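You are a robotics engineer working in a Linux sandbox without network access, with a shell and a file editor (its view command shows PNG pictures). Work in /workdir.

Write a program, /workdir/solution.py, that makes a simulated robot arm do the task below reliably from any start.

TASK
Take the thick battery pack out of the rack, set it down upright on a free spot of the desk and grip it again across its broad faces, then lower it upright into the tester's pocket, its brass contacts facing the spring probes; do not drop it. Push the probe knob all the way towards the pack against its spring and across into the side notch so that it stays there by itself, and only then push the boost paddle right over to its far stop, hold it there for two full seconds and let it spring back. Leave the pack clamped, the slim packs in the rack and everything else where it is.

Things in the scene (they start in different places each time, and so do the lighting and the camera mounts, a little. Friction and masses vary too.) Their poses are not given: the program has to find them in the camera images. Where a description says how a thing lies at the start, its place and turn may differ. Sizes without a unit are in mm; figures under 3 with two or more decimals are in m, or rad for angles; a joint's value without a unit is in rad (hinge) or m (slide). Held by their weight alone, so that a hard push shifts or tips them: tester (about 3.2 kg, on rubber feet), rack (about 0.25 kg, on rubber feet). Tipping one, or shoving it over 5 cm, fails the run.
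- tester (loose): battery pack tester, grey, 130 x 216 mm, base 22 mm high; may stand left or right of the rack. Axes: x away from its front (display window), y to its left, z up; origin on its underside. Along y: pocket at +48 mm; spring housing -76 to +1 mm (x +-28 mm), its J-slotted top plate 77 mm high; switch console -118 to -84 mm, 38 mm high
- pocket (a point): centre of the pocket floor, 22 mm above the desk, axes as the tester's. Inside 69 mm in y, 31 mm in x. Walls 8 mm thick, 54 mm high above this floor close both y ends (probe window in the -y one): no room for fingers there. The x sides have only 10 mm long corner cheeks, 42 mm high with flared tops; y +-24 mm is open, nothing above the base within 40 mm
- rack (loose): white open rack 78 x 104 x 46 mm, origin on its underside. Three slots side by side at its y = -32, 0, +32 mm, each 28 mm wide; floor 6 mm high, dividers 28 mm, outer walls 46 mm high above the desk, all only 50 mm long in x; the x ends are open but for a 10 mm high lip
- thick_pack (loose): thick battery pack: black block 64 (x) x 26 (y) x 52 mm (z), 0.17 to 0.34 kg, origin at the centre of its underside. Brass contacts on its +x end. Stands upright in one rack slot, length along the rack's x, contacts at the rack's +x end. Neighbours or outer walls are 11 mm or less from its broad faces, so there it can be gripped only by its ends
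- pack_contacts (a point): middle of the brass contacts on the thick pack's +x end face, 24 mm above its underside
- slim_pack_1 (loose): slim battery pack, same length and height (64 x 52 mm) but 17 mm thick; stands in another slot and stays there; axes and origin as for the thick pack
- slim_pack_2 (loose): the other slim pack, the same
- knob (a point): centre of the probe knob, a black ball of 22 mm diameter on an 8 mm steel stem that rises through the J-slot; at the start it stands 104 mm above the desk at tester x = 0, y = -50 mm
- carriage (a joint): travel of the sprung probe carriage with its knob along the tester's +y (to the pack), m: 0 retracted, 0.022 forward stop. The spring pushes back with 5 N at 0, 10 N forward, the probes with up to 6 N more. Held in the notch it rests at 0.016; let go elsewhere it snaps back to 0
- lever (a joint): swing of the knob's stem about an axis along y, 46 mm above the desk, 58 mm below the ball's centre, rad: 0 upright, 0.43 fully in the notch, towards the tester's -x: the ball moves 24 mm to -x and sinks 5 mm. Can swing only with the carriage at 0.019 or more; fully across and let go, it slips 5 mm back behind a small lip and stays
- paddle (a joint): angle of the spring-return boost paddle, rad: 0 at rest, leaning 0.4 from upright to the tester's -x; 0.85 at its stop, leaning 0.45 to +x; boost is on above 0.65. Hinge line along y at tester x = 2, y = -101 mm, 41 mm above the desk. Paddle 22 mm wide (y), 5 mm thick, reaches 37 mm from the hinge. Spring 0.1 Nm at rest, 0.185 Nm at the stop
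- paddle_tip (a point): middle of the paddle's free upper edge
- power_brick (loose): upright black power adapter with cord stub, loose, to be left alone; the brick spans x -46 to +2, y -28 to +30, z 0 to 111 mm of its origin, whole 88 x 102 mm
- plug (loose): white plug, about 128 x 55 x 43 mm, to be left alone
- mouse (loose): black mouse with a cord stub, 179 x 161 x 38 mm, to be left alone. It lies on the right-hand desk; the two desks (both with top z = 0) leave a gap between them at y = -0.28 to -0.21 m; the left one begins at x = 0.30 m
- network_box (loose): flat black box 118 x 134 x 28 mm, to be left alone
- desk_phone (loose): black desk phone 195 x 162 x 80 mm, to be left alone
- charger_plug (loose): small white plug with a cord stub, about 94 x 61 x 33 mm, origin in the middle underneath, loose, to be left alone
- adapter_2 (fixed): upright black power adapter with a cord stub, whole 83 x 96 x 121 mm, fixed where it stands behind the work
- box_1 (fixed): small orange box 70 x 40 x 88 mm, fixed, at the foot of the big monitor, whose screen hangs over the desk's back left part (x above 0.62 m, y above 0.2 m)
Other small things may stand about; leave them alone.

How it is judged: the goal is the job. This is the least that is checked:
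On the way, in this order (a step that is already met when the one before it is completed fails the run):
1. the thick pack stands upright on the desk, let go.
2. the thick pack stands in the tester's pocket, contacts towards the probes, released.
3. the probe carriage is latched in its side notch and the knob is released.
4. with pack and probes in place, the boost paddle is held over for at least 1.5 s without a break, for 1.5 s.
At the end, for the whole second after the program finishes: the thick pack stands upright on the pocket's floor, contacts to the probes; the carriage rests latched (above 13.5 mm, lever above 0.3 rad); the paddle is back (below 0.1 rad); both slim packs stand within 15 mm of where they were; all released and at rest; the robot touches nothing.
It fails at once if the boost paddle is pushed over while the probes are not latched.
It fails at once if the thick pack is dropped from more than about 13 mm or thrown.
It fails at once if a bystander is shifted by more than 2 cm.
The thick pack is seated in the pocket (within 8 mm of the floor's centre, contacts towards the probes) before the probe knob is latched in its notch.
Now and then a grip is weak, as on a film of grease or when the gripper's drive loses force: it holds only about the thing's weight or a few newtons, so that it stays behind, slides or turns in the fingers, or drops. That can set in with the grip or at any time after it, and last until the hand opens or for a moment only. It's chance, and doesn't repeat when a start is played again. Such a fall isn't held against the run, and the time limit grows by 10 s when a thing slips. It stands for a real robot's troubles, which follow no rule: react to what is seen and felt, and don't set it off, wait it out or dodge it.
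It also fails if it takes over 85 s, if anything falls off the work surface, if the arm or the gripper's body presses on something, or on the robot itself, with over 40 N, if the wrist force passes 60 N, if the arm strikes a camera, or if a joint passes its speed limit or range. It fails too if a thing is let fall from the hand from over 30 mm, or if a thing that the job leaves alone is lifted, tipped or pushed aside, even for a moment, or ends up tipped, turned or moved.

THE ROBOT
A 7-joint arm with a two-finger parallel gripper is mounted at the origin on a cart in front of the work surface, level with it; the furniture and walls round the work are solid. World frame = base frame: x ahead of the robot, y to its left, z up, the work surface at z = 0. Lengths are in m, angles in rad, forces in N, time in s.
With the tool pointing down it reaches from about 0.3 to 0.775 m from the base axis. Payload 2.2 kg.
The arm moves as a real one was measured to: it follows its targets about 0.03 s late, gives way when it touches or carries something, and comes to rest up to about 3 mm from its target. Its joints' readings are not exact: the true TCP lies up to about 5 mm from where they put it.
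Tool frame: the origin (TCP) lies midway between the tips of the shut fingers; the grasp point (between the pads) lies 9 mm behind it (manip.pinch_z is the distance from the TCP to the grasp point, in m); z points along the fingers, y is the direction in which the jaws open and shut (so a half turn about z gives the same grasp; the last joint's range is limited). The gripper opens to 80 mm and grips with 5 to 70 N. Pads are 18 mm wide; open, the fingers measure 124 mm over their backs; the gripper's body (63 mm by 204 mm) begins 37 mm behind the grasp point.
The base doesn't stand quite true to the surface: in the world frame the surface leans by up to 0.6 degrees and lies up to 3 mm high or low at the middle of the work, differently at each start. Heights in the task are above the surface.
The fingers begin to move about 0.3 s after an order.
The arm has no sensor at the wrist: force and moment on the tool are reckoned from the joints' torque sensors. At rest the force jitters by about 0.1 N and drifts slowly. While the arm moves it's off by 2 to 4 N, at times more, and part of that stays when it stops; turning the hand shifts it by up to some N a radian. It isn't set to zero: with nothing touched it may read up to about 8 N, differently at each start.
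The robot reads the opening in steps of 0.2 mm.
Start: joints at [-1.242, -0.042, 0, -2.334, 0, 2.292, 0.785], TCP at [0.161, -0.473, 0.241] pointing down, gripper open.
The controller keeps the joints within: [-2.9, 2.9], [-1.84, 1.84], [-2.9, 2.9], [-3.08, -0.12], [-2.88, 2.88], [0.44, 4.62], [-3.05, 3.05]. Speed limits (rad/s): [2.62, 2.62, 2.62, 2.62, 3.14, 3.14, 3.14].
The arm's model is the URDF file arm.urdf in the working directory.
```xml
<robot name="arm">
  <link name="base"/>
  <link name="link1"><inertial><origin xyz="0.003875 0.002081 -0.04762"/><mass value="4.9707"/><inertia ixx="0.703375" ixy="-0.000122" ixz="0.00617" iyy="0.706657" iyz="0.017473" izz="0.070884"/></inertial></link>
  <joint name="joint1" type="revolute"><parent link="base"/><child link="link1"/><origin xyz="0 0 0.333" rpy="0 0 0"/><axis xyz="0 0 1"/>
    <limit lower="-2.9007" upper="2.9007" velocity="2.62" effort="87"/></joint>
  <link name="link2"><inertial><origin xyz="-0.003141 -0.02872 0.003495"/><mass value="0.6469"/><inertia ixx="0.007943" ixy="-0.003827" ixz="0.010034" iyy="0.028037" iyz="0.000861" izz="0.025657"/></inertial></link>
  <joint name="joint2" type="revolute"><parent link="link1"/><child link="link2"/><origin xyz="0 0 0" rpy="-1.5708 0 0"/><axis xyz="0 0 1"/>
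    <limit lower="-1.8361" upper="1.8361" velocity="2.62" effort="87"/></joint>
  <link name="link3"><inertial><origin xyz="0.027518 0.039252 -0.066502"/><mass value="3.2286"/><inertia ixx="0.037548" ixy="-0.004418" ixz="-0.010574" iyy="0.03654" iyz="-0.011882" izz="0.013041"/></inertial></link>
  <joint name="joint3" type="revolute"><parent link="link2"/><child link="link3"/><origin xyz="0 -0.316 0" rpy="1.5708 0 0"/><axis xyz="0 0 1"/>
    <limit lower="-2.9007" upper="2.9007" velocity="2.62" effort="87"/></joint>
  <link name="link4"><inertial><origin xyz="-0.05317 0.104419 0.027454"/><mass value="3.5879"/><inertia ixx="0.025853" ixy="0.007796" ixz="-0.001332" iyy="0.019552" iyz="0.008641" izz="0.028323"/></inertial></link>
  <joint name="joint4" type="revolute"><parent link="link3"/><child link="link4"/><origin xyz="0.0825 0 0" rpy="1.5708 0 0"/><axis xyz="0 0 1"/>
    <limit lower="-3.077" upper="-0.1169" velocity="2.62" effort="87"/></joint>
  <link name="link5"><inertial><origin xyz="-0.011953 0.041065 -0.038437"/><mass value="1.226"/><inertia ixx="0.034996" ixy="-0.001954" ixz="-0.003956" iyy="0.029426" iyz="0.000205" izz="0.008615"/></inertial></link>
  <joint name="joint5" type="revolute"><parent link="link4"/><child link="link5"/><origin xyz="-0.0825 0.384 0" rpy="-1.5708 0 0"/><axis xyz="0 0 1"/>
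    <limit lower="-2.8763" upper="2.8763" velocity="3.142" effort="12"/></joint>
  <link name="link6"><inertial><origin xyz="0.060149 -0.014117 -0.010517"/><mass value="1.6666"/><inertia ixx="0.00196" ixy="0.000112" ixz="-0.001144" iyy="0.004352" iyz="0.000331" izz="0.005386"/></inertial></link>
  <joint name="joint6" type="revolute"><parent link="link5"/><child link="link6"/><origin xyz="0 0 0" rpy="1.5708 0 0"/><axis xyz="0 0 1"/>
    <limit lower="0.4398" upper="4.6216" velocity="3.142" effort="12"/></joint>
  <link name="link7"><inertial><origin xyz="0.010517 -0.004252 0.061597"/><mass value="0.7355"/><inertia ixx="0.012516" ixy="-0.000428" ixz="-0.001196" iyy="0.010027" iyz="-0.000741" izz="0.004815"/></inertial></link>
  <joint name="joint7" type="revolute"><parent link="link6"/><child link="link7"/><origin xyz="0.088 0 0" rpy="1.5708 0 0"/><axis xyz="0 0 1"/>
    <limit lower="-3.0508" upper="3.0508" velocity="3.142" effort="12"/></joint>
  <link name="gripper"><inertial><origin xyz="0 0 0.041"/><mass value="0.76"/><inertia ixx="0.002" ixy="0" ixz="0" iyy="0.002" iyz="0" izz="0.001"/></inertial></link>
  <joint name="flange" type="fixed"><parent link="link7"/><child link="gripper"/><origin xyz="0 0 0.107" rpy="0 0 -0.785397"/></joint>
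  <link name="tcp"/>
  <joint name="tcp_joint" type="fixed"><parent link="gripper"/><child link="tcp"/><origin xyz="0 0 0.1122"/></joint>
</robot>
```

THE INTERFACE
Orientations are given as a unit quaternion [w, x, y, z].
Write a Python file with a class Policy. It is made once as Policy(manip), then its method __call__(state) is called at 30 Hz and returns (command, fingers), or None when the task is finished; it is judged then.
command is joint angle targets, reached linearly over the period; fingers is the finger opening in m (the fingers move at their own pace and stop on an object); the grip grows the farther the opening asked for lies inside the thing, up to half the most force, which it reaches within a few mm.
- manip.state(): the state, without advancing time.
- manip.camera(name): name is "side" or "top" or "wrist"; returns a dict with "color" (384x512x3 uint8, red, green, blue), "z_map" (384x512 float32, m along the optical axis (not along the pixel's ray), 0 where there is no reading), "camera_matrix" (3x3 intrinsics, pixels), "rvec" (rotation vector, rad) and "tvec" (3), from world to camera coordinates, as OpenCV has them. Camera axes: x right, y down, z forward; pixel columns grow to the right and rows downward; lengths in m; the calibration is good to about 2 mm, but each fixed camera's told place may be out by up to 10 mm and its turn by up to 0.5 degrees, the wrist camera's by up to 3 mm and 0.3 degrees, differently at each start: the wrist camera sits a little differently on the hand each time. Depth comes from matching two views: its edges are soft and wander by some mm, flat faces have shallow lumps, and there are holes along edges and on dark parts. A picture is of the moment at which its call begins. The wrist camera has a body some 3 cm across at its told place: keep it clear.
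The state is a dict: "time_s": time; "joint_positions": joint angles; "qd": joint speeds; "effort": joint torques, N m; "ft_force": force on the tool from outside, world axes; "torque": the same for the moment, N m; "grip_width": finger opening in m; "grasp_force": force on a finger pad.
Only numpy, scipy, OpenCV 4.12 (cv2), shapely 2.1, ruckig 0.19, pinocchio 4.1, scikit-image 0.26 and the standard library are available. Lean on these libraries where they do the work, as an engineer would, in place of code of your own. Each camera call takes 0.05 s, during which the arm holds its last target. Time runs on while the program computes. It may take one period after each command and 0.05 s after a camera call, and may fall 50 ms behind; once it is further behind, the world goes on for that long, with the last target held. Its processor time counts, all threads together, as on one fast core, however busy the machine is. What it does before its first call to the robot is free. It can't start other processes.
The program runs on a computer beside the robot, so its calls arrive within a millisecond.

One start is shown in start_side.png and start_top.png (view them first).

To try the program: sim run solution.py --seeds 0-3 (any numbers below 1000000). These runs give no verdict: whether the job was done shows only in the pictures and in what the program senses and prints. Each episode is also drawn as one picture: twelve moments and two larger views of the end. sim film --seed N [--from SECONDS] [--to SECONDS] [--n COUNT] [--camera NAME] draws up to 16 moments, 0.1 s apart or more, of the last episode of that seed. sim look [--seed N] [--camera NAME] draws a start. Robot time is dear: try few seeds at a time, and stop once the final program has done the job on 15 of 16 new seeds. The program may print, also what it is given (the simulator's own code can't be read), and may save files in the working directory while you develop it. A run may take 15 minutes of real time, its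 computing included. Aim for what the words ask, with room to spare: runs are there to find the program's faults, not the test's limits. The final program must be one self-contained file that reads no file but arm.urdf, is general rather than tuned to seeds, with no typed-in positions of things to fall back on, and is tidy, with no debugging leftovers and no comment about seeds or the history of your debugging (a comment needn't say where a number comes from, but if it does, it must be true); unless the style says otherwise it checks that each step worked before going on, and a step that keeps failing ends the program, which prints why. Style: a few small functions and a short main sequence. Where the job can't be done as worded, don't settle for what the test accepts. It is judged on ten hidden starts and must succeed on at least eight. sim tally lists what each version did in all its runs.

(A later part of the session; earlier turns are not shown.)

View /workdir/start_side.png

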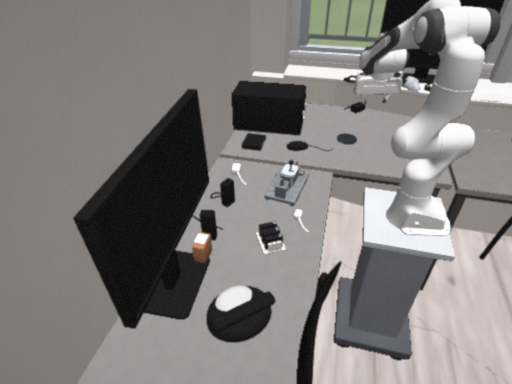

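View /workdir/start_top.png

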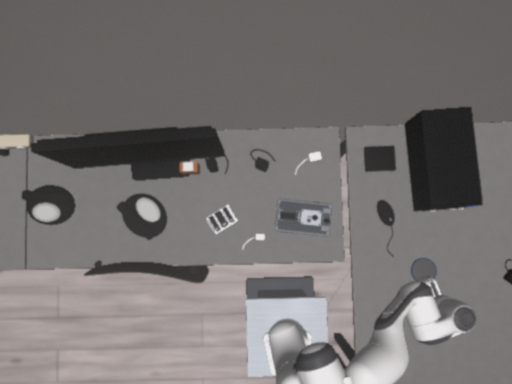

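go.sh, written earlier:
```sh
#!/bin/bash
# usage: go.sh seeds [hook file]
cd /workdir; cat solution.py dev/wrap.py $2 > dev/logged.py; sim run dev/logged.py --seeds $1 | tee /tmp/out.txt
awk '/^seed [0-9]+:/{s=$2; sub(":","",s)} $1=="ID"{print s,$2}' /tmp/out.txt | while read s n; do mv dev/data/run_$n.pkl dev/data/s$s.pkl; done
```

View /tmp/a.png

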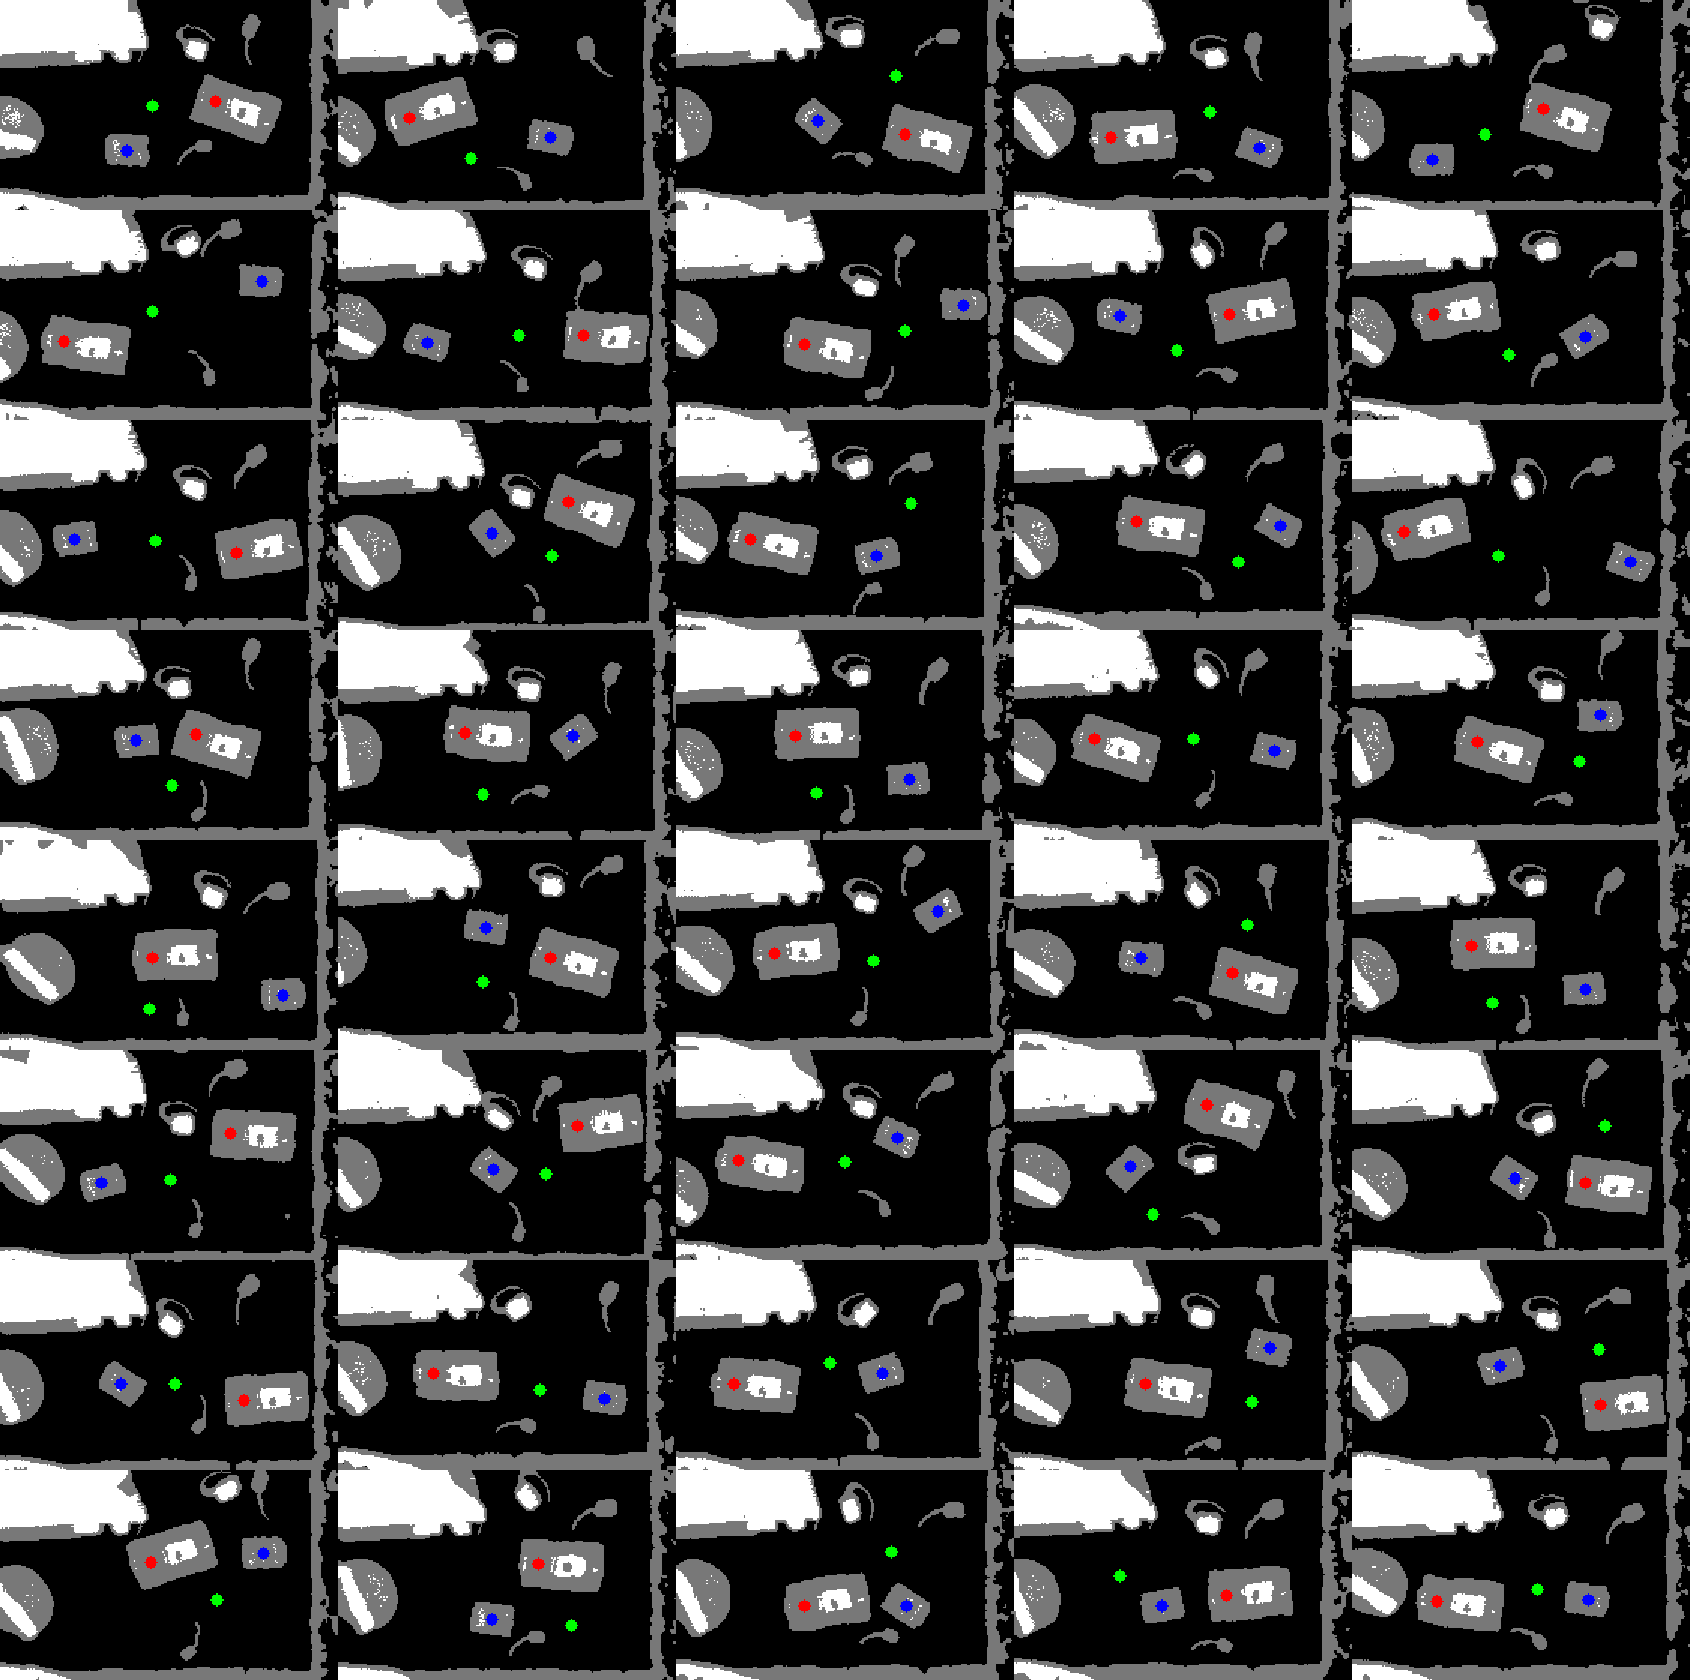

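```bash
cd /workdir; dev/go.sh 0,3 || dev/go.sh 0-1
```

```text
seed 0: ran (59.47 s, 0.47 s of it while the program computed)
  peaks (forces smoothed over 0.04 s; joint_speed as a share of its limit): {'wrist_N': 16.96, 'joint_speed': 0.6}
  printed:
    held (array([-0.1,  0. , 26. ]), array([-0.1,  0. , -0. ]), np.float64(0.001))
    held (array([-0.1,  0. , 26. ]), array([0., 0., 0.]), np.float64(-0.001))
    down True [0.  0.3 1.6]
    on desk [-0.4 -1.   1.6] 0.0016343221262984195
    held (array([ 0.5,  0. , 26.4]), array([0.5, 0. , 0.4]), np.float64(-0.03))
    held (array([ 0.5,  0. , 26.5]), array([0., 0., 0.]), np.float64(-0.03))
    down True [-0.   0.4  0.2]
    in pocket [ 0.3 -0.6 -0. ] [ 0.00022208 -0.05008136  0.10393588] -0.33496103095050744
    knob [-0.02211502 -0.03446247  0.09952698]
    paddle 0 -0.03840847866542007 -0.0022000218770198577
    paddle held 0.19587752683540835
    Stopped: the wrist camera does not show the paddle.
    ID 116862 cam [-2.7  1.3 -1.7]
seed 3: ran (62.04 s, 0.51 s of it while the program computed)
  peaks (forces smoothed over 0.04 s; joint_speed as a share of its limit): {'wrist_N': 15.3, 'joint_speed': 0.6}
  printed:
    held (array([-0.1,  0. , 36. ]), array([-0.1,  0. ,  0. ]), np.float64(0.001))
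    held (array([-0.2,  0. , 36. ]), array([-0.2,  0. ,  0. ]), np.float64(0.004))
    down True [-0.1  0.6  0.3]
    on desk [-0.1 -0.2  0.4] 0.0024181123950614727
    held (array([ 0.9,  0. , 26.3]), array([0.9, 0. , 0.3]), np.float64(-0.03))
    held (array([ 0.9,  0. , 26.4]), array([0., 0., 0.]), np.float64(-0.031))
    down True [-0.3  0.5  0.4]
    in pocket [ 0.2 -0.4  0.1] [-1.21482036e-05 -5.00165096e-02  1.03832742e-01] -0.33412519159926113
    knob [-0.02230217 -0.03474528  0.09929281]
    paddle 0 -0.03840847866542007 -0.0022000218770198577
    paddle held 0.3232559112905789
    Stopped: the wrist camera does not show the paddle.
    ID 103971 cam [-0.7  0.4 -2.1]
seed 0 drawn, picture: /workdir/pics/film_63_0.png
seed 3 drawn, picture: /workdir/pics/film_63_3.png
2 run
```

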